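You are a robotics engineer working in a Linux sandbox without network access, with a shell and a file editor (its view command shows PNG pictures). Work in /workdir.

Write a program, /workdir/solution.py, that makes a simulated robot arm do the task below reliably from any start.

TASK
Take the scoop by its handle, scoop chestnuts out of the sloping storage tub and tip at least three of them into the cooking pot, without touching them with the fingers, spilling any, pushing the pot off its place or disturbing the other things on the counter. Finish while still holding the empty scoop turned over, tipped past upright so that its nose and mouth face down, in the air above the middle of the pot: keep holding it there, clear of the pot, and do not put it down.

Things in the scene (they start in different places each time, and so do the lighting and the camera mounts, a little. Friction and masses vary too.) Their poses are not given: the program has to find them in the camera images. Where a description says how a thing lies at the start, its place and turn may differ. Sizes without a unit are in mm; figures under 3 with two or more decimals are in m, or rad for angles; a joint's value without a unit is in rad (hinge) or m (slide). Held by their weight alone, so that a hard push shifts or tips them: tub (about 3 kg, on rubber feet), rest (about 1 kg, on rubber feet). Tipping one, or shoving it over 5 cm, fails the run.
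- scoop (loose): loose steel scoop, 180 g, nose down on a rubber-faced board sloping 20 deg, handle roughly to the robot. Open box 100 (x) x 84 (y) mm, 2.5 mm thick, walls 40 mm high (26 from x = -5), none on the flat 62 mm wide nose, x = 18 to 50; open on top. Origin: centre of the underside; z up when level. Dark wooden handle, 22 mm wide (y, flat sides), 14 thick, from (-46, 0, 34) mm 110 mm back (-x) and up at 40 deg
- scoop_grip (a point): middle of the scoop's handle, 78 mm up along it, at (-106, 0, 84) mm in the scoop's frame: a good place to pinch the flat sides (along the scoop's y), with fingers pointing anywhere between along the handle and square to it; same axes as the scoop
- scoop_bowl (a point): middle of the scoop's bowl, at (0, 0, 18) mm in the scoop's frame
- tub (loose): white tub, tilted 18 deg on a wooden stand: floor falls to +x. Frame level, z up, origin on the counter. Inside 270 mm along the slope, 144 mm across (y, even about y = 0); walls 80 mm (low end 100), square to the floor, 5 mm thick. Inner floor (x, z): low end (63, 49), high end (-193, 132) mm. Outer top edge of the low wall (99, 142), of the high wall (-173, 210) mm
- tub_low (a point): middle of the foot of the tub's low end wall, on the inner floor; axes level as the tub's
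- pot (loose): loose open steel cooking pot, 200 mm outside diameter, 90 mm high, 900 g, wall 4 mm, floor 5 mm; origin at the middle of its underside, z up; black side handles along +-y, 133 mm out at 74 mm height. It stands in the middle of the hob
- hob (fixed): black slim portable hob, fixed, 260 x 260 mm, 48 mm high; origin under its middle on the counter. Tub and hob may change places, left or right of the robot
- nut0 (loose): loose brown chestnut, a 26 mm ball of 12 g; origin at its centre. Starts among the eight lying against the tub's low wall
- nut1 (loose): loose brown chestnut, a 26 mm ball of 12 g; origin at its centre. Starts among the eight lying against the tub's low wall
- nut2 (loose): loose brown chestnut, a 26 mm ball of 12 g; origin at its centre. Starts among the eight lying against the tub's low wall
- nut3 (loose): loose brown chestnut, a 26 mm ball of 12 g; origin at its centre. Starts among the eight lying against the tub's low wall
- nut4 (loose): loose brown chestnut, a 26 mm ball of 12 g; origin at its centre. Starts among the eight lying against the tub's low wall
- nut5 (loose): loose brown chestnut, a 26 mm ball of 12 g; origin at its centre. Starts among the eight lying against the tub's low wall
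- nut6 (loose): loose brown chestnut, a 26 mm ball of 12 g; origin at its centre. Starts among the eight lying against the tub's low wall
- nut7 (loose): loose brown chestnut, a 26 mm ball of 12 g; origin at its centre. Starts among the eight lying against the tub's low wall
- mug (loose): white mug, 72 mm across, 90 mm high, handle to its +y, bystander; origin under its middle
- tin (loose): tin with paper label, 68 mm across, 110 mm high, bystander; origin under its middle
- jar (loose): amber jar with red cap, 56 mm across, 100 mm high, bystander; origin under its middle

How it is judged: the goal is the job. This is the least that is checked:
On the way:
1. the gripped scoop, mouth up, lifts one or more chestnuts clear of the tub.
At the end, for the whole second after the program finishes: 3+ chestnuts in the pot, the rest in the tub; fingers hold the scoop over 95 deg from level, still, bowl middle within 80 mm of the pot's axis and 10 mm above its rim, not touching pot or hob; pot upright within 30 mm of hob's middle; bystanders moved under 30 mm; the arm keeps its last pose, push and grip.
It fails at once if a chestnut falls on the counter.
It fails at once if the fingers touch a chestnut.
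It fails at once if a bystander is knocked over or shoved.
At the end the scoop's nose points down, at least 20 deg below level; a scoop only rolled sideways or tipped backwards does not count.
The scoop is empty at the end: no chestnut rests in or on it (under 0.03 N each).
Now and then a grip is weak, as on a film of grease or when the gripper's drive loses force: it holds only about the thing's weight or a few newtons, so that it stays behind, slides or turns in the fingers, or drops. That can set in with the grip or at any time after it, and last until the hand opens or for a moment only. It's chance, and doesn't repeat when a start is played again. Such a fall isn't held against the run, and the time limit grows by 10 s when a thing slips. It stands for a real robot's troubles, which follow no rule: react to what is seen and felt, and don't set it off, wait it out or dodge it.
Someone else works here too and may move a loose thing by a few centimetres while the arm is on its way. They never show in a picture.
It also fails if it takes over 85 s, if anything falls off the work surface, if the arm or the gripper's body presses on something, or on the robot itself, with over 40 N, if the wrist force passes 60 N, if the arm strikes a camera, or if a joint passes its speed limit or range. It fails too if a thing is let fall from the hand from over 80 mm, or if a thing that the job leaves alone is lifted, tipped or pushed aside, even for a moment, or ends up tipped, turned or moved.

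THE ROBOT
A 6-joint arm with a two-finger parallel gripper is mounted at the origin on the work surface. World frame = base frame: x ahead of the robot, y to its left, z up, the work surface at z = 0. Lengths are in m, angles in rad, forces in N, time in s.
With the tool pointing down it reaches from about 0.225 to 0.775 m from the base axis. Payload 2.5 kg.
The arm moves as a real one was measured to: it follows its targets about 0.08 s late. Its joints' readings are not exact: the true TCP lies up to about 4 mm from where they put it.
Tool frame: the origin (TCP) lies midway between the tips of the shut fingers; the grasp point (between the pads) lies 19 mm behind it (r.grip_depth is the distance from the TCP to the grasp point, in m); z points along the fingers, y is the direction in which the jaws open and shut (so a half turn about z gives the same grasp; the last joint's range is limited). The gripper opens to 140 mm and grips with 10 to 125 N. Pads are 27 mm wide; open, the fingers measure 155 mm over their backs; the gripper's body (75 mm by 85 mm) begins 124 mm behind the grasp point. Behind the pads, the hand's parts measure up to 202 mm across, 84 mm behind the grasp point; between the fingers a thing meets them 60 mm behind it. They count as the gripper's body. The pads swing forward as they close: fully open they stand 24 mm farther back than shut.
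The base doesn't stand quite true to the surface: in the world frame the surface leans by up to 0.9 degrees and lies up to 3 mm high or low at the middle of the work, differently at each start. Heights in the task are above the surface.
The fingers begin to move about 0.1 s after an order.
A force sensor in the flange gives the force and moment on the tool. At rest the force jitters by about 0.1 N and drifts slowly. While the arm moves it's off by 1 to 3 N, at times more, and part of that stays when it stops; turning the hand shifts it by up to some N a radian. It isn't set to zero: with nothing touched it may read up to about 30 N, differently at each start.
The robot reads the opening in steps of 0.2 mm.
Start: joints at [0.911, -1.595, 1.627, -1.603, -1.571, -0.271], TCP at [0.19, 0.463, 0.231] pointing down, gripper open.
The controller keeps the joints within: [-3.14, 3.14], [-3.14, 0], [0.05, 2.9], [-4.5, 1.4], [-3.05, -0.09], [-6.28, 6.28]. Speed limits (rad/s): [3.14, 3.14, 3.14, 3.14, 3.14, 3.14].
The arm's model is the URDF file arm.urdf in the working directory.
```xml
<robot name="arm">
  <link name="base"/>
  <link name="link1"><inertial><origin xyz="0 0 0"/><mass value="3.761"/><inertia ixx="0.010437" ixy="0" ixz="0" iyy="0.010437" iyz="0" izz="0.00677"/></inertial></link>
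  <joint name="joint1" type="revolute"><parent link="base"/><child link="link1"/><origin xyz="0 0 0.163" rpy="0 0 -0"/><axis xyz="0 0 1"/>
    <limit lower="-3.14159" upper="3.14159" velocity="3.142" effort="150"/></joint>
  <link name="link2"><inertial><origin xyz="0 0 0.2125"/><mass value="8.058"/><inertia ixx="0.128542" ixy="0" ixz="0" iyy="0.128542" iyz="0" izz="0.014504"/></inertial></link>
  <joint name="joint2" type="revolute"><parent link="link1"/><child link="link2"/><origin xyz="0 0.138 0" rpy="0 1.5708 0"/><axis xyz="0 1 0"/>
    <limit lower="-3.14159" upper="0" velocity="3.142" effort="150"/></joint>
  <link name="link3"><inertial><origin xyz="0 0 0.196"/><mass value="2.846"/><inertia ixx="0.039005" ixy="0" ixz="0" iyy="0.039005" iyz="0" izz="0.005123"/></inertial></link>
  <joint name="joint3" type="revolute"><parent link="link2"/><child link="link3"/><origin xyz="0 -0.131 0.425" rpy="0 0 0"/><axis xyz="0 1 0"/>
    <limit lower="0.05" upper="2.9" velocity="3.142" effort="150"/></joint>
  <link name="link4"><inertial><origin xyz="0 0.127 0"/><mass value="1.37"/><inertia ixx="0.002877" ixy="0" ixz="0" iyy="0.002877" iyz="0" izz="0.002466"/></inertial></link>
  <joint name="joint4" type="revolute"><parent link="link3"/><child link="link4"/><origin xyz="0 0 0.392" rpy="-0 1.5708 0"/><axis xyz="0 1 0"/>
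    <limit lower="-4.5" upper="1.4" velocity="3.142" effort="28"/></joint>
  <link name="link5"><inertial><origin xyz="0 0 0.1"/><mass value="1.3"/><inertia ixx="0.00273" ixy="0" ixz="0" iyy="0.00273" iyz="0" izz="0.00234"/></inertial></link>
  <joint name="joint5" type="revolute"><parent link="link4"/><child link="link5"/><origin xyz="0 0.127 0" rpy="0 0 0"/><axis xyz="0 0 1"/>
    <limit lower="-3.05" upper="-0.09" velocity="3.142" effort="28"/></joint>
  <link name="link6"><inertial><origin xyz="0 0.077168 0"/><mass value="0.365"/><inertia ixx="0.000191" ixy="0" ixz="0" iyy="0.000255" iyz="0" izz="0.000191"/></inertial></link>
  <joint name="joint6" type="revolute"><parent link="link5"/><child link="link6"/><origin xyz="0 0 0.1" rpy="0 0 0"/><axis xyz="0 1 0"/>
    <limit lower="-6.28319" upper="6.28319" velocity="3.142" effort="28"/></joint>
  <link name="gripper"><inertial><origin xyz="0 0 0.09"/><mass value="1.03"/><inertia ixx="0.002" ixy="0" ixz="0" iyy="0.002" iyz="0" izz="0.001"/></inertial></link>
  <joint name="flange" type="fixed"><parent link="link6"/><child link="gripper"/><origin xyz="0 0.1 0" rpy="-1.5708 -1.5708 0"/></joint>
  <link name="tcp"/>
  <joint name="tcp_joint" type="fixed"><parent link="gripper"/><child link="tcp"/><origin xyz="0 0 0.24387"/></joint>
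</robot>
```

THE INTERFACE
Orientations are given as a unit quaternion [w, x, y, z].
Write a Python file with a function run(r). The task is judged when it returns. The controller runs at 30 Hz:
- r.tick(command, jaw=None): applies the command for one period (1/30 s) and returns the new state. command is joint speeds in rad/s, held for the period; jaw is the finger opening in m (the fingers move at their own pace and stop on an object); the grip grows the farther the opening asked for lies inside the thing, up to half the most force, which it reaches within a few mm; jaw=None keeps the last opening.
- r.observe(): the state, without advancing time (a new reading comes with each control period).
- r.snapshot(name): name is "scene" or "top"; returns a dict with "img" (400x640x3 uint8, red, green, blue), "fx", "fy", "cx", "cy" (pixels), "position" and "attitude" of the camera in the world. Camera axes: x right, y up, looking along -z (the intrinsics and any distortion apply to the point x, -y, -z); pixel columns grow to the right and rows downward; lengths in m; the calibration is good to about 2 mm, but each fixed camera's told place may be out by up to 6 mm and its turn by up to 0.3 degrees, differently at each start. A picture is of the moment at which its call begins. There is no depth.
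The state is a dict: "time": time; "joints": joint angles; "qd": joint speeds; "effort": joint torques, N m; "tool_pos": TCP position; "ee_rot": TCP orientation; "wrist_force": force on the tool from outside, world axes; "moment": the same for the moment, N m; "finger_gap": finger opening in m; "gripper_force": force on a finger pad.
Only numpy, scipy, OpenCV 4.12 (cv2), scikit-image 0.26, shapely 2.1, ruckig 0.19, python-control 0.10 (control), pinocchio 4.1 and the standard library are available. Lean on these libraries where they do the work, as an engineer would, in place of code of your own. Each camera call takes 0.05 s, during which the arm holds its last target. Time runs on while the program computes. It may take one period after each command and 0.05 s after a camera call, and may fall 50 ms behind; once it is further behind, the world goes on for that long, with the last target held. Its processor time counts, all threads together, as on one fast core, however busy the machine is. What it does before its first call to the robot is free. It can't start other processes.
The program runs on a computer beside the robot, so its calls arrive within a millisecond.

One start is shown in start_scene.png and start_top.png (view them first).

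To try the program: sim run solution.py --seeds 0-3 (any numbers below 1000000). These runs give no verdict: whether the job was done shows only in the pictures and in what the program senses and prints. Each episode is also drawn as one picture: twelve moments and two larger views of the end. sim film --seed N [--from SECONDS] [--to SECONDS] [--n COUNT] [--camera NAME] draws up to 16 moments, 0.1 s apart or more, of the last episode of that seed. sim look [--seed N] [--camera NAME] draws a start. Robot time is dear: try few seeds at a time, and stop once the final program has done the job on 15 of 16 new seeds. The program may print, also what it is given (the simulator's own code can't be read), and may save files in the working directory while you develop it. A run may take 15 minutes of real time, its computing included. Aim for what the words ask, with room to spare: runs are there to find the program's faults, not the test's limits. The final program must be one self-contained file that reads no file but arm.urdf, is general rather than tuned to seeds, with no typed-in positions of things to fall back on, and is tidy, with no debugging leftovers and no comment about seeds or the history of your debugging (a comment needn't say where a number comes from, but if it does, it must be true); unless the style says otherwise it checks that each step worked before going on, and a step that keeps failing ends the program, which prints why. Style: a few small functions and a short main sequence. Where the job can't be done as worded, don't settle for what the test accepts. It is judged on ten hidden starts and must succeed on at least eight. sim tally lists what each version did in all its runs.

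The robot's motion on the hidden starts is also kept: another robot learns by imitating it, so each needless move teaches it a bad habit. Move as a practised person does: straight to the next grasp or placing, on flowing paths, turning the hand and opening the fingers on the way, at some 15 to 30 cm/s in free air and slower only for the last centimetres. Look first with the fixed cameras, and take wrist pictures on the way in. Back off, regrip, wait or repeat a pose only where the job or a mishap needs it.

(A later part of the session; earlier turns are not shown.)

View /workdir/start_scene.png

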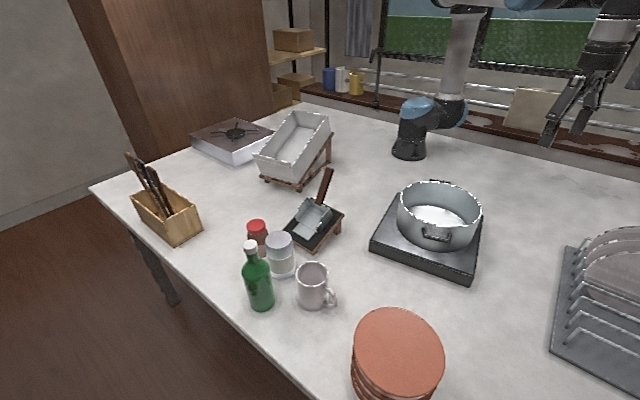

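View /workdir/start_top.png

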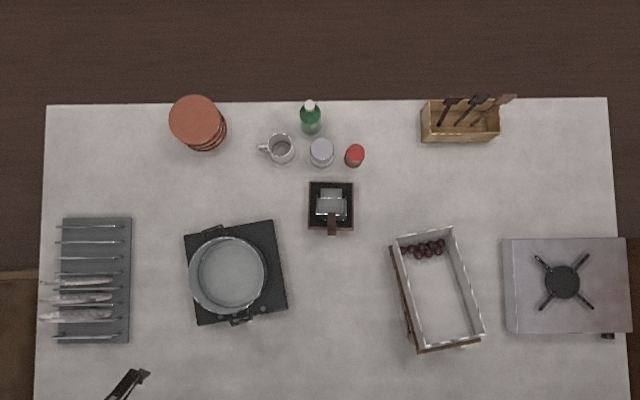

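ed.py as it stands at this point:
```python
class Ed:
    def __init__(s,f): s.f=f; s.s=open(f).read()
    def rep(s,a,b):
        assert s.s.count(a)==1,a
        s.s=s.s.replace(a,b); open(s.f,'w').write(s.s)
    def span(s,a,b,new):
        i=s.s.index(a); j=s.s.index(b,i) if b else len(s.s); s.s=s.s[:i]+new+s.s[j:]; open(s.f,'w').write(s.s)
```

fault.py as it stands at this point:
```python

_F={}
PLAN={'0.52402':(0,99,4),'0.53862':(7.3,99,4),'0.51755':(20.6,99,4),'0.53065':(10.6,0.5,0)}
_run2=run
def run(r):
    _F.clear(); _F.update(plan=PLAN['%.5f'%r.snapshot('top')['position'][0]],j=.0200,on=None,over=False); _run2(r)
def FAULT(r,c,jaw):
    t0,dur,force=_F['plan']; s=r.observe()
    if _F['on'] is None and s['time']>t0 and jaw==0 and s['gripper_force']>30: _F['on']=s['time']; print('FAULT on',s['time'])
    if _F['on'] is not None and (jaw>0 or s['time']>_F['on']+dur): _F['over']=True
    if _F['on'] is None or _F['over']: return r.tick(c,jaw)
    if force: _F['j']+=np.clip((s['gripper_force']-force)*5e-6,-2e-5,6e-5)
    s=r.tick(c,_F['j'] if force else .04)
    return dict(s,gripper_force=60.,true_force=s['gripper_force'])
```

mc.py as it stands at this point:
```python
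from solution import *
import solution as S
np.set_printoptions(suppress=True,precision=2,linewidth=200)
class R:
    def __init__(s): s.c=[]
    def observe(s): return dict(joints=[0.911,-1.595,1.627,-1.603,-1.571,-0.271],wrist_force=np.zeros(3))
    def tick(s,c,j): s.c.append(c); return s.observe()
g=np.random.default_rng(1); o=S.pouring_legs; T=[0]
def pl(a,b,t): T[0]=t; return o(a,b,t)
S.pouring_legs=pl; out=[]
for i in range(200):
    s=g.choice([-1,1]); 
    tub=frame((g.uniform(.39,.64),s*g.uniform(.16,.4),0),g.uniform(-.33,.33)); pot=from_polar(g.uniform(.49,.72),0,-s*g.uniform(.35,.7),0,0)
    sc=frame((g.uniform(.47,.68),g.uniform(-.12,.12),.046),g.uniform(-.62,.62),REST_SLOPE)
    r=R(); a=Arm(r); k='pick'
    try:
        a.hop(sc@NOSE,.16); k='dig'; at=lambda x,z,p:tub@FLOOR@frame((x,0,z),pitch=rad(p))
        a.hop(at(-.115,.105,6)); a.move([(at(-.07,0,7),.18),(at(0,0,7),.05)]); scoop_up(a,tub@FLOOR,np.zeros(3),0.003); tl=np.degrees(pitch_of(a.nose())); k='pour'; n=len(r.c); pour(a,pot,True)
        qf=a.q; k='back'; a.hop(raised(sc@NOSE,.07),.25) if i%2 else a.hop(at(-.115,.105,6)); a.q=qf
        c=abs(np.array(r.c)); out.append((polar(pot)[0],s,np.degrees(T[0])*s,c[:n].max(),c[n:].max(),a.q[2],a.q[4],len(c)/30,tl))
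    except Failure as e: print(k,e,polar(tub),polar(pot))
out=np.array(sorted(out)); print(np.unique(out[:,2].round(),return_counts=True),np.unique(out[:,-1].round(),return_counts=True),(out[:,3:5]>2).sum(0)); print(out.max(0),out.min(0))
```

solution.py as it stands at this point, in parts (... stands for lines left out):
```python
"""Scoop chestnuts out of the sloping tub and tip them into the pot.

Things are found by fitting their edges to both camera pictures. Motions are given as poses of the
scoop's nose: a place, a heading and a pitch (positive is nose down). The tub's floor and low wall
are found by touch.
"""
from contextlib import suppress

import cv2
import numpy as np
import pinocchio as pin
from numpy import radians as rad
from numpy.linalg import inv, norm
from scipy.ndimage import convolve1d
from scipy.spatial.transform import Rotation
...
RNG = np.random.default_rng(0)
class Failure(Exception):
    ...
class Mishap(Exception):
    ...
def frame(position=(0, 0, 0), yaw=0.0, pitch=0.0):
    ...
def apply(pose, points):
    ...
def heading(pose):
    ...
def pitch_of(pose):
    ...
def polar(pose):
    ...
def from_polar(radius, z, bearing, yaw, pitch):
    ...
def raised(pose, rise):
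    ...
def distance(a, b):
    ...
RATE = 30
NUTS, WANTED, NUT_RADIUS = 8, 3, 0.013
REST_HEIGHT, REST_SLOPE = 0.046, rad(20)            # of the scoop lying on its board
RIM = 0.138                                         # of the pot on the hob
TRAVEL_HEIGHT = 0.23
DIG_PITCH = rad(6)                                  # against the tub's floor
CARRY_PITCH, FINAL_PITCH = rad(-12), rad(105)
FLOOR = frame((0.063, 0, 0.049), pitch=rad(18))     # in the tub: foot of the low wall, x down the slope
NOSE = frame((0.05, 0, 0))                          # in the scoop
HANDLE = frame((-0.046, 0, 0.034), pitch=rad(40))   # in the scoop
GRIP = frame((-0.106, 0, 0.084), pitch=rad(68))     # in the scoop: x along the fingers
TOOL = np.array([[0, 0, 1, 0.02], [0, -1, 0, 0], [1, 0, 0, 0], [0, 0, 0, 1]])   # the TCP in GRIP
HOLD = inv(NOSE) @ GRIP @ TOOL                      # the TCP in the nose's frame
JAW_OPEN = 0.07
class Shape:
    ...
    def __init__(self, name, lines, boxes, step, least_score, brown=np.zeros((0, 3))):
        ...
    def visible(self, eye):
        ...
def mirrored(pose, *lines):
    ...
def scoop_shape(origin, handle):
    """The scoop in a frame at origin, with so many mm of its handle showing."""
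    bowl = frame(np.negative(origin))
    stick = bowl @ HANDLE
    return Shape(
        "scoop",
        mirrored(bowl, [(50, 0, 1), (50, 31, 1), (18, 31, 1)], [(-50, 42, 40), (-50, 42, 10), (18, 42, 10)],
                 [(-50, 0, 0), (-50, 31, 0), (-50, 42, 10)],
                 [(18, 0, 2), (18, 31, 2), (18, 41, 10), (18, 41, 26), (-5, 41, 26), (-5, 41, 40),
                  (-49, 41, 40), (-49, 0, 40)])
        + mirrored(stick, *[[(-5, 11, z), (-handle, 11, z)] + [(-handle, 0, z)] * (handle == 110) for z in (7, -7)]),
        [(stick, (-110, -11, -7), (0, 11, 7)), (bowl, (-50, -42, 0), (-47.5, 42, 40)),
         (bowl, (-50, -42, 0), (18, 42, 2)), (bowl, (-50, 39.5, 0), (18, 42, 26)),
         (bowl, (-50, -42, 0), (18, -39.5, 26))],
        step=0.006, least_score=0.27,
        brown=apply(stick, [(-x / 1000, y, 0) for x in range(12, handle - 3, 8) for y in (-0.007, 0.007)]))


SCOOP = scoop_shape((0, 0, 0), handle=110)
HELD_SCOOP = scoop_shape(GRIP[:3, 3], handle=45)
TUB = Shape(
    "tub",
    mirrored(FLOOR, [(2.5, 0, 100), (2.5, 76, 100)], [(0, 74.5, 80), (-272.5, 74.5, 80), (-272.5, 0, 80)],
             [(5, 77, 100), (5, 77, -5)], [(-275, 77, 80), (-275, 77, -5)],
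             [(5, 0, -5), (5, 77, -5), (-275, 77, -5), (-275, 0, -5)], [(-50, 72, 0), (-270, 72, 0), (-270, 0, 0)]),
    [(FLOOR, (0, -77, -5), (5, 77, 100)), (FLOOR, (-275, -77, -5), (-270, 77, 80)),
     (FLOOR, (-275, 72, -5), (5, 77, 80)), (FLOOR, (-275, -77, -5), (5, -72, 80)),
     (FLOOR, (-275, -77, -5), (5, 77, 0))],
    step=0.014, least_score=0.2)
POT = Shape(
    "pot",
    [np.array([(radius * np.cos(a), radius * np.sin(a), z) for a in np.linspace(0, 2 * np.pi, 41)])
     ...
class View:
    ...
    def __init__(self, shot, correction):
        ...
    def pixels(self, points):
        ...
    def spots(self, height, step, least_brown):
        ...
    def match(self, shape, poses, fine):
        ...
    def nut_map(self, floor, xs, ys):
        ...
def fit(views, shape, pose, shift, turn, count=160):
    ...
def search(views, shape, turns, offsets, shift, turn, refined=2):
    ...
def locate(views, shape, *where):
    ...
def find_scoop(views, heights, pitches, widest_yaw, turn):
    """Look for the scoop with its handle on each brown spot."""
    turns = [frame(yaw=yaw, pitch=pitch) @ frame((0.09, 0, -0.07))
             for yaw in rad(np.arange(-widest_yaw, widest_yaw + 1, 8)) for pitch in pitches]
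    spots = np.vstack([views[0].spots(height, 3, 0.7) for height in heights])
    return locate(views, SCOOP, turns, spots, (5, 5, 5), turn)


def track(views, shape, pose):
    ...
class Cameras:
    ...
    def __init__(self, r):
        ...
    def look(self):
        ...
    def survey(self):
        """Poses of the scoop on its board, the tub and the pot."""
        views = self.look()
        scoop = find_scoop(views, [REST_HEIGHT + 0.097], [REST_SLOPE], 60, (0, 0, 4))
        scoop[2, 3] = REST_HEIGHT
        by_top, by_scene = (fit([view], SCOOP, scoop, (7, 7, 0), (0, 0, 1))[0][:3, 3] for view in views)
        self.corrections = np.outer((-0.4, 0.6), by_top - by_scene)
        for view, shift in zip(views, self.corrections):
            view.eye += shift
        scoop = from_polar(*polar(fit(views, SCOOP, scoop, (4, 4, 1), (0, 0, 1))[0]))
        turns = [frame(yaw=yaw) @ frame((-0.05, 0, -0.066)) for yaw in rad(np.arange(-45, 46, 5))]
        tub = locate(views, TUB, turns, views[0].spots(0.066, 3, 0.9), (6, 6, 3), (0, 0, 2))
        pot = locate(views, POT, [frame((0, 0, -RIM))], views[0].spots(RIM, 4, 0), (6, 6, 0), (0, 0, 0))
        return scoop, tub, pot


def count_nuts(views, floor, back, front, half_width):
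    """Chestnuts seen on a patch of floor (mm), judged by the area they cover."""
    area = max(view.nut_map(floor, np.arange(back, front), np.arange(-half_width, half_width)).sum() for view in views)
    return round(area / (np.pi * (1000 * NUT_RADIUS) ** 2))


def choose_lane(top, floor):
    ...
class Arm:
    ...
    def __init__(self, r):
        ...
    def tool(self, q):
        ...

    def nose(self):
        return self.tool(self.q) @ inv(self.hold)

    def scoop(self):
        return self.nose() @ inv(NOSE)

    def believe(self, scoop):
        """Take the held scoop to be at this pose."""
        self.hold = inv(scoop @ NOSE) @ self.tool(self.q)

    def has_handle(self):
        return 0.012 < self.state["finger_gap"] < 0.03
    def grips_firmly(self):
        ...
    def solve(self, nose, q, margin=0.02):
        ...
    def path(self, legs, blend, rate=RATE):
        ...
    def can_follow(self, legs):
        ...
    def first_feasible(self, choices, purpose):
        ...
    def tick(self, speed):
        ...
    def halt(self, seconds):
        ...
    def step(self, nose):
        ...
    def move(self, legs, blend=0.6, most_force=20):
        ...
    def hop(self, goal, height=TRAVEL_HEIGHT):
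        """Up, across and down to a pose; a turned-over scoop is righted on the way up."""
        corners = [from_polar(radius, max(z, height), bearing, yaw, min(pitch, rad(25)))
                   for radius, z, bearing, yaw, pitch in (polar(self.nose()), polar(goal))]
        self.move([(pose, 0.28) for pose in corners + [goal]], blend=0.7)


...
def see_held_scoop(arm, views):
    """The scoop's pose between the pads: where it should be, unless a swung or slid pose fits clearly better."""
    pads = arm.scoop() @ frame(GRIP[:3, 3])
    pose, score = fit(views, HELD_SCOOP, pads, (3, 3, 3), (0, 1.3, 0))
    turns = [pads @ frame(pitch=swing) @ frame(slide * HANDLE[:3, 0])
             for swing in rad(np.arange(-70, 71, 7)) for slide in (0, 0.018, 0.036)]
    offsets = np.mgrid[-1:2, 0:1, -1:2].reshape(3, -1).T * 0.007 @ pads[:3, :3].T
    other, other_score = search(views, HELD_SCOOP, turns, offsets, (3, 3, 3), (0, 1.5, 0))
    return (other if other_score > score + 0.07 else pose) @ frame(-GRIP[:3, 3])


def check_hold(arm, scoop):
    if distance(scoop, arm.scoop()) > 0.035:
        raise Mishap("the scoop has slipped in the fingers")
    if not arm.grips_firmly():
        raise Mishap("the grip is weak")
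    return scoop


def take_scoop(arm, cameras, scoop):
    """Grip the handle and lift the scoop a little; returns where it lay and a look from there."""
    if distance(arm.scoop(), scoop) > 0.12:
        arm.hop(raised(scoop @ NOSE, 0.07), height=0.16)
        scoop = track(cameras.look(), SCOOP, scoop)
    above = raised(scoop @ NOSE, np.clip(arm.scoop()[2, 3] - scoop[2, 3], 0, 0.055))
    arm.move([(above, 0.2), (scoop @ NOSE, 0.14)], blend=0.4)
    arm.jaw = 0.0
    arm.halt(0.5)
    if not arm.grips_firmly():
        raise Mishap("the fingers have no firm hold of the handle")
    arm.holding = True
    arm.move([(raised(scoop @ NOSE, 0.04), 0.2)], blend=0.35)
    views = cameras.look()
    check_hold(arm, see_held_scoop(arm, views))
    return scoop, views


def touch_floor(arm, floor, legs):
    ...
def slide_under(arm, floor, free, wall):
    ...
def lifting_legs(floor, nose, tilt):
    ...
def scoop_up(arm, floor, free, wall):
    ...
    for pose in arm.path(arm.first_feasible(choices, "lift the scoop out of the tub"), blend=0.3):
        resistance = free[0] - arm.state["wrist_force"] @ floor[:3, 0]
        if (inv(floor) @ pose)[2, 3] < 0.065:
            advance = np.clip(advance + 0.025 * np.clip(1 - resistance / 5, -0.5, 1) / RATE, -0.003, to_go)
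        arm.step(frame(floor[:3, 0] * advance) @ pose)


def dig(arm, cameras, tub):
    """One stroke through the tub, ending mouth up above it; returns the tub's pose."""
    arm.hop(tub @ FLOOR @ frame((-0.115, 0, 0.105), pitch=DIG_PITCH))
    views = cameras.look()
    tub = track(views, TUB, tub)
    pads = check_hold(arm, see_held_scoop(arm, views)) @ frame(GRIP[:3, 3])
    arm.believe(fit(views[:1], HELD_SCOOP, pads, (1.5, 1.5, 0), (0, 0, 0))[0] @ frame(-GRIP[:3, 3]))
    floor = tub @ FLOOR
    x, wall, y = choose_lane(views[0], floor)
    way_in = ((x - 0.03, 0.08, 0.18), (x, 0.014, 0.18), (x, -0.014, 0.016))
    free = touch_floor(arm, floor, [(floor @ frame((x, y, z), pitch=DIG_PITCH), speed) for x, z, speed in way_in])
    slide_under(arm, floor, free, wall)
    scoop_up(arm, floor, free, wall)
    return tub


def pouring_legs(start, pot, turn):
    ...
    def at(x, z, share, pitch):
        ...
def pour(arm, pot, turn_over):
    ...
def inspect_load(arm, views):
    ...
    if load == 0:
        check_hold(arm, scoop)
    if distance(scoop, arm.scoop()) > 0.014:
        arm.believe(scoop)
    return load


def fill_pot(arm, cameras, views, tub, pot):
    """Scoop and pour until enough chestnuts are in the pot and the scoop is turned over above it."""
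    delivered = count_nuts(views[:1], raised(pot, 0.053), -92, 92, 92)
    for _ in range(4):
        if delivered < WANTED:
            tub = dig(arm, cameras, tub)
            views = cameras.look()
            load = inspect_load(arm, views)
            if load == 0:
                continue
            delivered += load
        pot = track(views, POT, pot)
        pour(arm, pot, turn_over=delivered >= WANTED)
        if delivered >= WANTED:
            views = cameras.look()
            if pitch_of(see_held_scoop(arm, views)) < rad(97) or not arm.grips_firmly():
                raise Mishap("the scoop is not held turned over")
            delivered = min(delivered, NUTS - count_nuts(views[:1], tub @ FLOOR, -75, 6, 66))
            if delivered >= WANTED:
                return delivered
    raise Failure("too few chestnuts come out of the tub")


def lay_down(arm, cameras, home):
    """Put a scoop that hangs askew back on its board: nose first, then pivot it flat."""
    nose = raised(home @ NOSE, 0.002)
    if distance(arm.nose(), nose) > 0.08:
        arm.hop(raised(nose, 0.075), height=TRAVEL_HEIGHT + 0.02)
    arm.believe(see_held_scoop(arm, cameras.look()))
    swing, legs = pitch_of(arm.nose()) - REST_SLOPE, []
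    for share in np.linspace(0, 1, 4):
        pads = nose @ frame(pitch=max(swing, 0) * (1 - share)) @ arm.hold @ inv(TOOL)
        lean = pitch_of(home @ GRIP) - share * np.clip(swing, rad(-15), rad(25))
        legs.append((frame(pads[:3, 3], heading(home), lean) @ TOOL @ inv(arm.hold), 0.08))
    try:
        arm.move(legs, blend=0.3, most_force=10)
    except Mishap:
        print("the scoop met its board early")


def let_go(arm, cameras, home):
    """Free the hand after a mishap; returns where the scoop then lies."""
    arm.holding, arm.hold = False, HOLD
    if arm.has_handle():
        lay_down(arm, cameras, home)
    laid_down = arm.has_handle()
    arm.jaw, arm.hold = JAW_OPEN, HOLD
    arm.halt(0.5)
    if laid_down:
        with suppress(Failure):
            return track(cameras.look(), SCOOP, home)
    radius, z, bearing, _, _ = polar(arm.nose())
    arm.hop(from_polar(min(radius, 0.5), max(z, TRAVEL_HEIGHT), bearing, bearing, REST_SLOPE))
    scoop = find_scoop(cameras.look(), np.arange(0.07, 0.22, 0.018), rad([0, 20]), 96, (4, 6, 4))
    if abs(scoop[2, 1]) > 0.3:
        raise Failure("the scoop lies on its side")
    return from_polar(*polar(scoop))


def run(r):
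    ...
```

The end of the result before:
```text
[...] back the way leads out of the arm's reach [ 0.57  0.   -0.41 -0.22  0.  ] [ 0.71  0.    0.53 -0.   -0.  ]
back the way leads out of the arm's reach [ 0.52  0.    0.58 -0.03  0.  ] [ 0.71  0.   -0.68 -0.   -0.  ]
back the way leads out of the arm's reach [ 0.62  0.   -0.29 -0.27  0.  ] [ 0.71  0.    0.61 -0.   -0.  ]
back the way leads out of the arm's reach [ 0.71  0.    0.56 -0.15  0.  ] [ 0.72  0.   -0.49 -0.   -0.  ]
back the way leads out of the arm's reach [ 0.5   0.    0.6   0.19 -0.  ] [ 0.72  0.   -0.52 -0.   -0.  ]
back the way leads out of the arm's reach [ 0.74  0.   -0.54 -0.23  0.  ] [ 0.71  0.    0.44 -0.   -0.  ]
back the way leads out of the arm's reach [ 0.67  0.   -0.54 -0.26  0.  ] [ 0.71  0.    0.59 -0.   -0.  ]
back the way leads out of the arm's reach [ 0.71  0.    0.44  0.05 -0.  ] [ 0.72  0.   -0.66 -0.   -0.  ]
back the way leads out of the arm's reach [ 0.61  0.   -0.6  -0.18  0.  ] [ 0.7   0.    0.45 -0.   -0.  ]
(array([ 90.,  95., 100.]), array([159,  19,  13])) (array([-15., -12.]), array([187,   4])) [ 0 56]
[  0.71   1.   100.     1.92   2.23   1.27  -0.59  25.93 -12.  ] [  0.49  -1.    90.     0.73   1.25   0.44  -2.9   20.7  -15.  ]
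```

```bash
cd /workdir; python - <<'E'
from ed import Ed
e=Ed('solution.py')
e.span("def lay_down","    try:\n        arm.move(legs, blend=0.3",'''def lay_down(arm, cameras, home):
    """Put a scoop that hangs askew back on its board: nose first, then pivot it flat."""
    nose, lean_back = raised(home @ NOSE, 0.002), rad(22)
    if distance(arm.nose(), nose) > 0.08:
        in_view = raised(home @ GRIP, 0.09) @ frame(pitch=-lean_back) @ TOOL @ inv(HOLD)
        arm.hop(in_view, height=TRAVEL_HEIGHT + 0.04)
    arm.believe(see_held_scoop(arm, cameras.look()))
    hand, pitch = pitch_of(arm.tool(arm.q) @ inv(TOOL)), pitch_of(arm.nose()) - REST_SLOPE
    last_hand, legs = np.clip(hand - pitch, pitch_of(home @ GRIP) - lean_back, rad(105)), []
    for share in np.linspace(0, 1, 4):
        pads = nose @ frame(pitch=max(pitch, 0) * (1 - share)) @ arm.hold @ inv(TOOL)
        legs.append((frame(pads[:3, 3], heading(home), hand + share * (last_hand - hand)) @ TOOL @ inv(arm.hold), 0.1))
    if pitch < 0:
        legs = [(raised(legs[-1][0], 0.03), 0.2), legs[-1]]
''')
e.span('        """Up, across','\n\n# ---','''        """Up, across and down to a pose; a turned-over scoop is righted and drawn in on the way up."""
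        start, end = (raised(pose, max(0, height - pose[2, 3])) for pose in (self.nose(), goal))
        if pitch_of(start) > rad(60):
            radius, z, bearing, yaw, _ = polar(start)
            start = from_polar(min(radius, 0.66), z, bearing, yaw, rad(40))
        self.move([(pose, 0.28) for pose in (start, end, goal)], blend=0.7)
''')
f=Ed('fault.py'); f.rep("'0.53862':(7.3,99,4),'0.51755':(20.6,99,4)","'0.53862':(11.5,99,4),'0.51755':(18.6,99,4)"); f.rep("j=.0200","j=.0208")
E
OMP_NUM_THREADS=1 python mc.py; python - <<'E'
import pickle,numpy as np
log,_,_=pickle.load(open('/workdir/d/r_0.52402.pkl','rb')); print([(round(l['time'],1),round(l['true_force']),round(l['finger_gap']*1e3,1)) for l in log if 'true_force' in l][::5])
E
cat solution.py wrap.py fault.py > dev.py; sim run dev.py --seeds 0-2 | grep -v " 0.[01] locate"
```

```text
(array([ 90.,  95., 100., 110.]), array([159,  19,  18,   4])) (array([-15., -12.]), array([196,   4])) [ 0 58]
[  0.72   1.   110.     1.92   2.18   1.27  -0.46  25.63 -12.  ] [  0.49  -1.    90.     0.73   1.25   0.44  -2.9   20.43 -15.  ]
[(4.9, 61, 20.6), (5.1, 59, 20.7), (5.2, 49, 20.9), (5.4, 40, 21.1), (5.6, 30, 21.4), (5.8, 21, 21.5), (6.0, 12, 21.8), (6.2, 3, 22.0), (6.3, 2, 22.0), (6.5, 2, 22.0), (6.7, 3, 22.0), (6.8, 3, 21.8), (7.0, 4, 21.8), (7.2, 4, 21.8), (7.3, 4, 21.8), (7.5, 4, 21.8), (7.7, 4, 21.8), (7.8, 4, 21.8), (8.0, 4, 21.8), (8.2, 4, 21.8), (8.5, 4, 21.8), (8.7, 4, 21.8), (8.9, 4, 21.8), (9.0, 4, 21.8), (9.2, 4, 21.8), (9.4, 4, 21.8), (9.5, 4, 21.8), (9.7, 4, 21.8), (9.9, 4, 21.8), (10.0, 4, 21.8), (10.2, 4, 21.8), (10.4, 4, 21.8), (10.5, 4, 21.8), (10.7, 6, 21.8), (10.9, 6, 21.8), (11.1, 6, 21.8), (11.3, 5, 22.0), (11.5, 3, 22.0), (11.6, 3, 22.0), (11.8, 0, 21.8), (12.0, 0, 21.8), (12.1, 0, 21.7)]
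seed 0: ran (31.91 s, 0.59 s of it while the program computed)
  peaks (forces smoothed over 0.04 s; joint_speed as a share of its limit): {'wrist_N': 8.45, 'joint_speed': 0.6}
  printed:
    3.5 locate scoop [522.3 116.7  46.9] y26.2 p19.9 0.52
    FAULT on 4.9083
    5.7 see_held_scoop [-0.5 -4.2 -1.8] y-0.0 p3.9 0.63 0.63
    5.7 count_nuts 0 [0.]
    8.2 locate tub [474.2 388.6   0.5] y-16.0 p-0.0 0.35
    8.2 see_held_scoop [-39.5   0.2 -35.8] y0.0 p22.6 0.37 0.55
    mishap: the scoop has slipped in the fingers
    10.8 see_held_scoop [-80.1  -3.  -54.2] y-0.0 p37.6 0.29 0.56
    13.0 locate scoop [518.  115.4  46.9] y24.5 p19.9 0.64
    15.4 see_held_scoop [-2.3 -2.9  1.6] y0.0 p3.6 0.62 0.62
    15.4 count_nuts 0 [0.]
    18.0 locate tub [474.7 388.5   0.5] y-15.7 p-0.0 0.35
    18.0 see_held_scoop [ 1.6 -0.1  3.6] y0.0 p-2.2 0.55 0.55
    18.0 choose_lane [-64.   1. -15.]
    19.6 touch_floor [-64.  -15.    5.2] y-0.0 p6.0
    21.1 slide_under [ -7.4 -15.1   5.2] y-0.0 p6.0
    24.0 see_held_scoop [1.3 0.6 4.9] y0.0 p-3.2 0.61 0.61
    24.0 count_nuts 6 [5.61 5.46]
    24.0 locate pot [ 563.7 -224.4   -0. ] y-0.0 p-0.0 0.48
    30.4 see_held_scoop [ 2.5 -1.  -2.6] y-0.0 p0.6 0.38 0.37
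    30.4 count_nuts 2 [1.87]
    done: about 6 chestnuts tipped into the pot
    data/r_0.52402.pkl q [ 0.04 -0.78  0.87 -0.39 -2.71 -0.27]
seed 1: ran (27.53 s, 2.08 s of it while the program computed)
  peaks (forces smoothed over 0.04 s; joint_speed as a share of its limit): {'wrist_N': 18.27, 'joint_speed': 0.61}
  printed:
    3.8 locate scoop [588.3  82.1  47.3] y-8.0 p20.0 0.52
    6.0 see_held_scoop [-0.6  1.4 -1.6] y0.0 p2.3 0.57 0.57
    6.0 count_nuts 0 [0.]
    8.8 locate tub [ 473.7 -205.6   -0.5] y15.6 p-0.0 0.50
    8.8 see_held_scoop [ 0.4  0.6 -4.6] y0.0 p0.8 0.59 0.59
    8.8 choose_lane [-67.  -3. -12.]
    10.8 touch_floor [-67.  -12.   -2.5] y0.0 p6.0
    FAULT on 11.5083
    12.3 slide_under [-11.7 -11.9  -2.6] y0.0 p6.0
    15.2 see_held_scoop [-110.1    3.   -60.9] y0.0 p49.4 0.08 0.46
    mishap: the scoop has slipped in the fingers
    17.7 see_held_scoop [ -4.8  -8.9 -16.1] y0.0 p3.9 0.11 0.15
    21.5 locate scoop [ 427.3 -654.7  149.1] y39.3 p5.5 0.31
    stopped: the way leads out of the arm's reach
    data/r_0.53862.pkl q [-1.33 -0.67  0.09 -0.89 -1.32 -1.99]
seed 2: ran (22.69 s, 0.57 s of it while the program computed)
  peaks (forces smoothed over 0.04 s; joint_speed as a share of its limit): {'wrist_N': 8.35, 'joint_speed': 0.43}
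  printed:
    3.7 locate scoop [562.8 113.3  46.4] y-25.3 p20.0 0.58
    5.9 see_held_scoop [ 0.6  0.4 -0.6] y0.0 p-0.0 0.66 0.66
    5.9 count_nuts 0 [0.]
    8.6 locate tub [473.3 365.1  -1. ] y-10.2 p-0.0 0.33
    8.6 see_held_scoop [ 2.7 -0.1 -0.2] y0.0 p1.0 0.56 0.56
    8.6 choose_lane [-64.   2. -12.]
    10.4 touch_floor [-64. -12.   1.] y-0.0 p6.0
    11.9 slide_under [ -6.8 -12.1   0.9] y-0.0 p6.0
    14.9 see_held_scoop [ 3.4  0.4 -1.6] y-0.0 p-0.2 0.60 0.60
    14.9 count_nuts 6 [5.3  5.76]
    14.9 locate pot [ 563.7 -224.6   -0. ] y-0.0 p-0.0 0.52
    FAULT on 18.625
    21.2 see_held_scoop [-14.1  -2.9 -10.7] y0.0 p3.8 0.17 0.23
    21.2 count_nuts 2 [1.98]
    done: about 6 chestnuts tipped into the pot
    data/r_0.51755.pkl q [ 0.03 -0.78  0.87 -0.39 -2.71 -0.27]
seed 0 drawn, picture: /workdir/pics/film_32_0.png
seed 1 drawn, picture: /workdir/pics/film_32_1.png
seed 2 drawn, picture: /workdir/pics/film_32_2.png
3 run
```

```bash
cd /workdir; mkdir -p e; cp data/r_0.5{2402,3862,1755}.pkl e/; python - <<'E'
import pickle,cv2,numpy as np
T=[]
for f,ts in(('e/r_0.53862.pkl',(15.2,17.7,19.9)),('e/r_0.51755.pkl',(21.2,))):
    log,shots,N=pickle.load(open(f,'rb')); print([round(s['time'],1) for s in shots[::2]])
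    for t in ts:
        i=2*np.argmin([abs(s['time']-t) for s in shots[::2]]) if t!=19.9 else len(shots)-2; T.append(np.hstack([s['img'] for s in shots[i:i+2]]))
    print([(round(l['time'],1),round(l['true_force']),round(l['finger_gap']*1e3,1)) for l in log if 'true_force' in l][::8])
cv2.imwrite('pics/s.png',np.vstack(T)[...,::-1])
E
```

View /workdir/pics/s.png

```text
[0.1, 3.8, 6.0, 8.8, 15.2, 17.7, 19.4, 21.5]
[(11.5, 61, 20.4), (11.8, 24, 21.4), (12.1, 11, 21.7), (12.3, 4, 22.0), (12.6, 3, 22.0), (12.9, 2, 22.0), (13.1, 3, 22.0), (13.4, 4, 22.0), (13.7, 4, 21.8), (13.9, 4, 21.8), (14.2, 4, 21.8), (14.5, 4, 21.8), (14.7, 4, 21.8), (15.0, 4, 21.8), (15.4, 4, 21.8), (15.6, 4, 21.8), (15.9, 4, 21.8), (16.2, 4, 21.8), (16.4, 53, 22.5), (16.7, 5, 22.5), (17.0, 0, 22.3), (17.2, 0, 22.2), (17.5, 0, 22.0), (17.9, 0, 21.8), (18.1, 0, 21.7), (18.4, 0, 21.5), (18.7, 0, 21.4), (18.9, 0, 21.2)]
[0.1, 3.7, 5.9, 8.6, 14.9, 21.2]
[(18.7, 61, 20.4), (18.9, 24, 21.4), (19.2, 10, 21.7), (19.5, 4, 21.8), (19.7, 4, 21.8), (20.0, 4, 21.8), (20.3, 4, 21.8), (20.5, 3, 21.8), (20.8, 3, 21.8), (21.1, 4, 21.8)]
```

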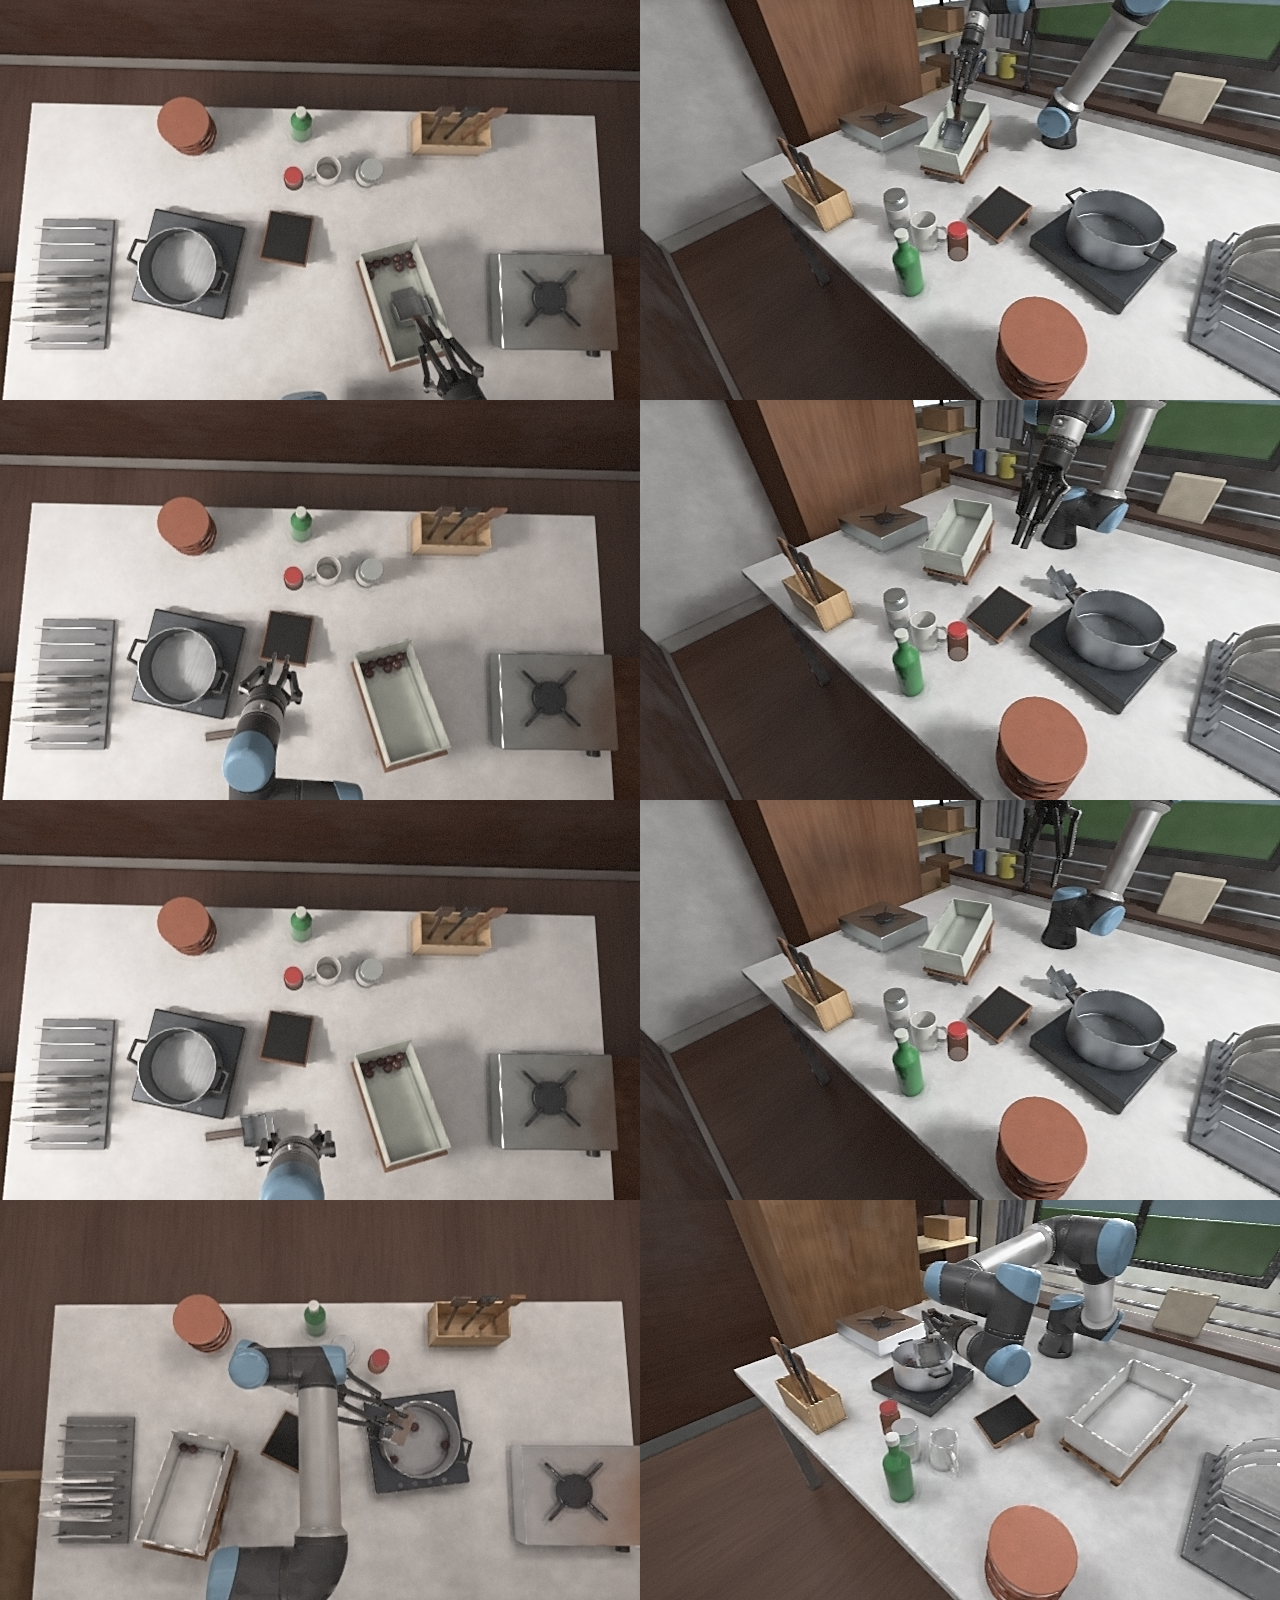

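```bash
cd /workdir; python - <<'E'
from ed import Ed
e=Ed('solution.py')
e.rep("other_score > score + 0.07 else","other_score > 1.15 * score or score < HELD_SCOOP.least_score else")
e.rep("least_score=0.27","least_score=0.26")
e.rep("    return (other if other_score > 1.15 * score or score < HELD_SCOOP.least_score else pose) @","    slipped = other_score > 1.15 * score or score < HELD_SCOOP.least_score\n    return (other if slipped else pose) @")
e.rep("    return locate(views, SCOOP, turns, spots, (5, 5, 5), turn)\n",'''    pose, score = search(views, SCOOP, turns, spots, (5, 5, 5), turn)
    if score < 0.4:
        raise Failure("cannot see the scoop lying mouth up")
    return pose
''')
e.span("def lay_down","    try:\n        arm.move(legs, blend=0.3",'''def lay_down(arm, cameras, place):
    """Set a scoop that hangs askew down on a slope: nose first, then pivot it flat."""
    nose, leaning = raised(place @ NOSE, 0.002), place @ GRIP @ frame(pitch=rad(-22))
    if not is_over(arm.pads(), leaning):
        arm.hop(raised(arm.nose(), max(0, HANGING_HEIGHT - arm.pads()[2, 3])))
    arm.believe(see_held_scoop(arm, cameras.look()))
    hand, pitch = pitch_of(arm.pads()), pitch_of(arm.nose()) - pitch_of(place)
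    last_hand, legs = np.clip(hand - pitch, pitch_of(leaning), rad(105)), []
    for share in np.linspace(0, 1, 4):
        pads = nose @ frame(pitch=max(pitch, 0) * (1 - share)) @ arm.hold @ inv(TOOL)
        pads = frame(pads[:3, 3], heading(place), hand + share * (last_hand - hand))
        legs.append((pads @ TOOL @ inv(arm.hold), 0.1))
    if pitch < 0:
        legs = [(raised(legs[-1][0], 0.03), 0.2), legs[-1]]
'''.replace("arm.hop(raised(arm.nose(), max(0, HANGING_HEIGHT - arm.pads()[2, 3])))","arm.hop(raised(leaning, 0.09) @ TOOL @ inv(HOLD), height=0.42)"))
e.span('    def hop(','\n\n# ---','''    def hop(self, goal, height=0.37):
        """Up, across with the pads at a height, and down; a turned-over scoop is righted on the way up."""
        radius, z, bearing, yaw, pitch = polar(self.nose())
        start = from_polar(min(radius, 0.66), z, bearing, yaw, rad(40)) if pitch > rad(60) else self.nose()
        corners = [raised(pose, max(0, height - (pose @ self.hold @ inv(TOOL))[2, 3])) for pose in (start, goal)]
        self.move([(pose, 0.28) for pose in corners + [goal]], blend=0.7)
''')
e.rep("height=0.16)","height=0.295)")
e.rep("    def believe(",'''    def pads(self):
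        return self.tool(self.q) @ inv(TOOL)

    def believe(''')
e.rep("RATE = 30\n",'''def is_over(a, b):
    return norm(a[:2, 3] - b[:2, 3]) < 0.1


RATE = 30
''')
e.s=e.s.replace("TRAVEL_HEIGHT","CARRY_HEIGHT")
e.span("def let_go",None,'''def let_go(arm, cameras, board, tub):
    """Free the hand after a mishap, in the tub if it is there or else at the board; returns where the scoop lies."""
    arm.holding, arm.hold = False, HOLD
    in_tub = tub @ FLOOR @ frame((-0.115, 0, 0))
    place = in_tub if is_over(arm.pads(), in_tub @ GRIP) else board
    if arm.has_handle():
        with suppress(Mishap):      # touching down early is as good as arriving
            lay_down(arm, cameras, place)
    laid_down = arm.has_handle()
    arm.jaw, arm.hold = JAW_OPEN, HOLD
    arm.halt(0.5)
    if laid_down:
        with suppress(Failure):     # it may have slid off
            return track(cameras.look(), SCOOP, place)
    bearing = polar(arm.nose())[2]
    arm.hop(from_polar(0.45, CARRY_HEIGHT, bearing, bearing, REST_SLOPE))
    scoop = find_scoop(cameras.look(), np.arange(0.07, 0.22, 0.018), rad([0, 20]), 96, (4, 6, 4))
    return from_polar(*polar(scoop))


def run(r):
    arm, cameras = Arm(r), Cameras(r)
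    try:
        scene = cameras.survey()
        for attempt in range(4):
            try:
                if attempt:
                    take_scoop(arm, cameras, let_go(arm, cameras, scene.board, scene.tub))
                else:
                    scene.board = take_scoop(arm, cameras, scene.board)
                print(f"done: about {fill_pot(arm, cameras, scene)} chestnuts are in the pot")
                return
            except Mishap as mishap:
                print(f"mishap: {mishap}")
        raise Failure("the scoop cannot be held")
    except Failure as failure:
        print(f"stopped: {failure}")
''')
e.rep('''    try:
        arm.move(legs, blend=0.3, most_force=10)
    except Mishap:
        print("the scoop met its board early")
''','''    with suppress(Mishap):      # touching down early is as good as arriving
        arm.move(legs, blend=0.3, most_force=10)
''')
e.rep('''        with suppress(Mishap):      # touching down early is as good as arriving
            lay_down(arm, cameras, place)''','''        lay_down(arm, cameras, place)''')
e.rep('''    views = cameras.look()
    check_hold(arm, see_held_scoop(arm, views))
    return scoop, views''','''    return scoop''')
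e.rep("returns where it lay and a look from there.","returns where it lay.")
e.rep("        return scoop, tub, pot\n","        return SimpleNamespace(board=scoop, tub=tub, pot=pot)\n")
e.rep("from contextlib import suppress\n","from contextlib import suppress\nfrom types import SimpleNamespace\n")
e.rep("def dig(arm, cameras, tub):\n    \"\"\"One stroke through the tub, ending mouth up above it; returns the tub's pose.\"\"\"\n    arm.hop(tub @","def dig(arm, cameras, scene):\n    \"\"\"One stroke through the tub, ending mouth up above it.\"\"\"\n    arm.hop(scene.tub @")
e.rep("    tub = track(views, TUB, tub)","    scene.tub = track(views, TUB, scene.tub)"); e.rep("    floor = tub @ FLOOR\n","    floor = scene.tub @ FLOOR\n"); e.rep("wall)\n    return tub\n","wall)\n")
e.span("def fill_pot","def lay_down",'''def fill_pot(arm, cameras, scene):
    """Scoop and pour until enough chestnuts are in the pot and the scoop is turned over above it."""
    views = cameras.look()
    check_hold(arm, see_held_scoop(arm, views))
    scene.tub = track(views, TUB, scene.tub)
    delivered = count_nuts(views[:1], raised(scene.pot, 0.053), -92, 92, 92)
    for _ in range(4):
        if delivered < WANTED:
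            dig(arm, cameras, scene)
            views = cameras.look()
            load = inspect_load(arm, views)
            if load == 0:
                continue
            delivered += load
        scene.pot = track(views, POT, scene.pot)
        pour(arm, scene.pot, turn_over=delivered >= WANTED)
        if delivered >= WANTED:
            views = cameras.look()
            if pitch_of(see_held_scoop(arm, views)) < rad(97) or not arm.grips_firmly():
                raise Mishap("the scoop is not held turned over")
            delivered = min(delivered, NUTS - count_nuts(views[:1], scene.tub @ FLOOR, -75, 6, 66))
            if delivered >= WANTED:
                return delivered
    raise Failure("too few chestnuts come out of the tub")


''')
e.rep("    return round(area / (np.pi * (1000 * NUT_RADIUS) ** 2))","    return int(area / (np.pi * (1000 * NUT_RADIUS) ** 2) + 0.3)")
E
sed -i 's/a.hop(sc@NOSE,.16)/a.hop(sc@NOSE,.295)/; s/,.07),.25)/,.07),.42)/' mc.py; OMP_NUM_THREADS=1 python mc.py
cat solution.py wrap.py fault.py > dev.py; sim run dev.py --seeds 1-2 | grep -v " 0.[01] locate"
```

```text
(array([ 90.,  95., 100., 110.]), array([159,  19,  18,   4])) (array([-15., -12.]), array([196,   4])) [ 0 58]
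[  0.72   1.   110.     1.91   2.21   1.27  -0.46  25.67 -12.  ] [  0.49  -1.    90.     0.74   1.25   0.44  -2.9   20.47 -15.  ]
seed 1: ran (36.2 s, 0.68 s of it while the program computed)
  peaks (forces smoothed over 0.04 s; joint_speed as a share of its limit): {'wrist_N': 4.15, 'joint_speed': 0.5}
  printed:
    3.8 locate scoop [588.1  82.2  47.3] y-8.0 p20.0 0.51
    5.9 see_held_scoop [-2.7  2.5 -6.2] y0.0 p3.5 0.57 0.57
    5.9 locate tub [ 474.1 -205.3   -0.5] y15.7 p-0.0 0.58
    5.9 count_nuts 0 [0.]
    8.8 locate tub [ 473.6 -205.6   -0.5] y15.6 p-0.0 0.50
    8.8 see_held_scoop [-1.5  2.2 -8.4] y0.0 p3.4 0.58 0.58
    8.8 choose_lane [-68.  -3. -12.]
    10.9 touch_floor [-68.  -12.   -3.2] y0.0 p6.0
    FAULT on 11.525
    12.4 slide_under [-11.4 -11.9  -3.2] y0.0 p6.0
    15.3 see_held_scoop [-111.9    4.2  -60.4] y0.0 p51.7 0.07 0.47
    mishap: the scoop has slipped in the fingers
    15.3 see_held_scoop [-112.4    3.7  -60.6] y0.0 p51.5 0.07 0.46
    17.6 locate scoop [ 469.8 -199.8   84.1] y18.6 p18.0 0.47
    20.1 see_held_scoop [  5.2   1.5 -12.8] y-0.0 p3.9 0.52 0.52
    20.1 locate tub [ 473.6 -205.6   -0.5] y15.7 p-0.0 0.49
    20.1 count_nuts 0 [0.]
    21.9 locate tub [ 473.5 -205.7   -0.5] y15.5 p-0.0 0.50
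    21.9 see_held_scoop [  4.8   2.  -10.4] y0.0 p2.6 0.59 0.59
    21.9 choose_lane [-69.   2.  -2.]
    23.9 touch_floor [-69.   -2.   -2.5] y0.0 p6.0
    25.5 slide_under [-6.6 -1.9 -2.5] y0.0 p6.0
    28.4 see_held_scoop [  0.5   1.8 -12.5] y-0.0 p1.3 0.58 0.58
    28.4 count_nuts 6 [3.39 5.8 ]
    28.4 locate pot [506.6 360.6   0. ] y-0.0 p-0.0 0.50
    34.7 see_held_scoop [  0.7   2.6 -10.1] y0.0 p3.9 0.50 0.50
    34.7 count_nuts 2 [2.32]
    done: about 6 chestnuts are in the pot
    data/r_0.53862.pkl q [-0.15 -0.7   0.72 -0.19 -0.77  0.13]
seed 2: ran (37.43 s, 0.72 s of it while the program computed)
  peaks (forces smoothed over 0.04 s; joint_speed as a share of its limit): {'wrist_N': 9.09, 'joint_speed': 0.67}
  printed:
    3.8 locate scoop [562.9 113.2  46.4] y-25.4 p20.0 0.59
    5.9 see_held_scoop [ 0.5  0.3 -0.8] y0.0 p-0.1 0.66 0.66
    5.9 locate tub [473.2 365.   -1. ] y-10.2 p-0.0 0.39
    5.9 count_nuts 0 [0.]
    8.7 locate tub [473.4 365.1  -1. ] y-10.3 p-0.0 0.33
    8.7 see_held_scoop [ 2.6 -0.2 -0. ] y0.0 p1.0 0.57 0.57
    8.7 choose_lane [-64.   2. -12.]
    10.5 touch_floor [-64. -12.   1.] y-0.0 p6.0
    12.0 slide_under [ -6.8 -12.1   1. ] y-0.0 p6.0
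    15.0 see_held_scoop [ 2.7  0.3 -1.8] y0.0 p0.0 0.59 0.59
    15.0 count_nuts 6 [5.37 5.79]
    15.0 locate pot [ 563.8 -224.6   -0. ] y-0.0 p-0.0 0.52
    FAULT on 18.625
    21.3 see_held_scoop [ 28.7  -5.2 117.6] y0.0 p-49.8 0.16 0.22
    mishap: the scoop is not held turned over
    25.4 see_held_scoop [-75.4   0.8 -59.2] y-0.0 p37.5 0.13 0.56
    27.5 locate scoop [560.9 114.6  46.4] y-26.3 p20.0 0.66
    29.9 see_held_scoop [-2.2  1.3 -3.4] y-0.0 p0.5 0.61 0.61
    29.9 locate tub [472.9 364.7  -1. ] y-10.3 p-0.0 0.38
    29.9 count_nuts 5 [4.73]
    29.9 locate pot [ 564.2 -224.5   -0. ] y-0.0 p-0.0 0.50
    36.0 see_held_scoop [ -7.5  -2.1 -14.5] y0.0 p3.9 0.37 0.39
    36.0 count_nuts 2 [2.]
    done: about 5 chestnuts are in the pot
    data/r_0.51755.pkl q [ 0.03 -0.78  0.87 -0.39 -2.71 -0.27]
seed 1 drawn, picture: /workdir/pics/film_34_1.png
seed 2 drawn, picture: /workdir/pics/film_34_2.png
2 run
```

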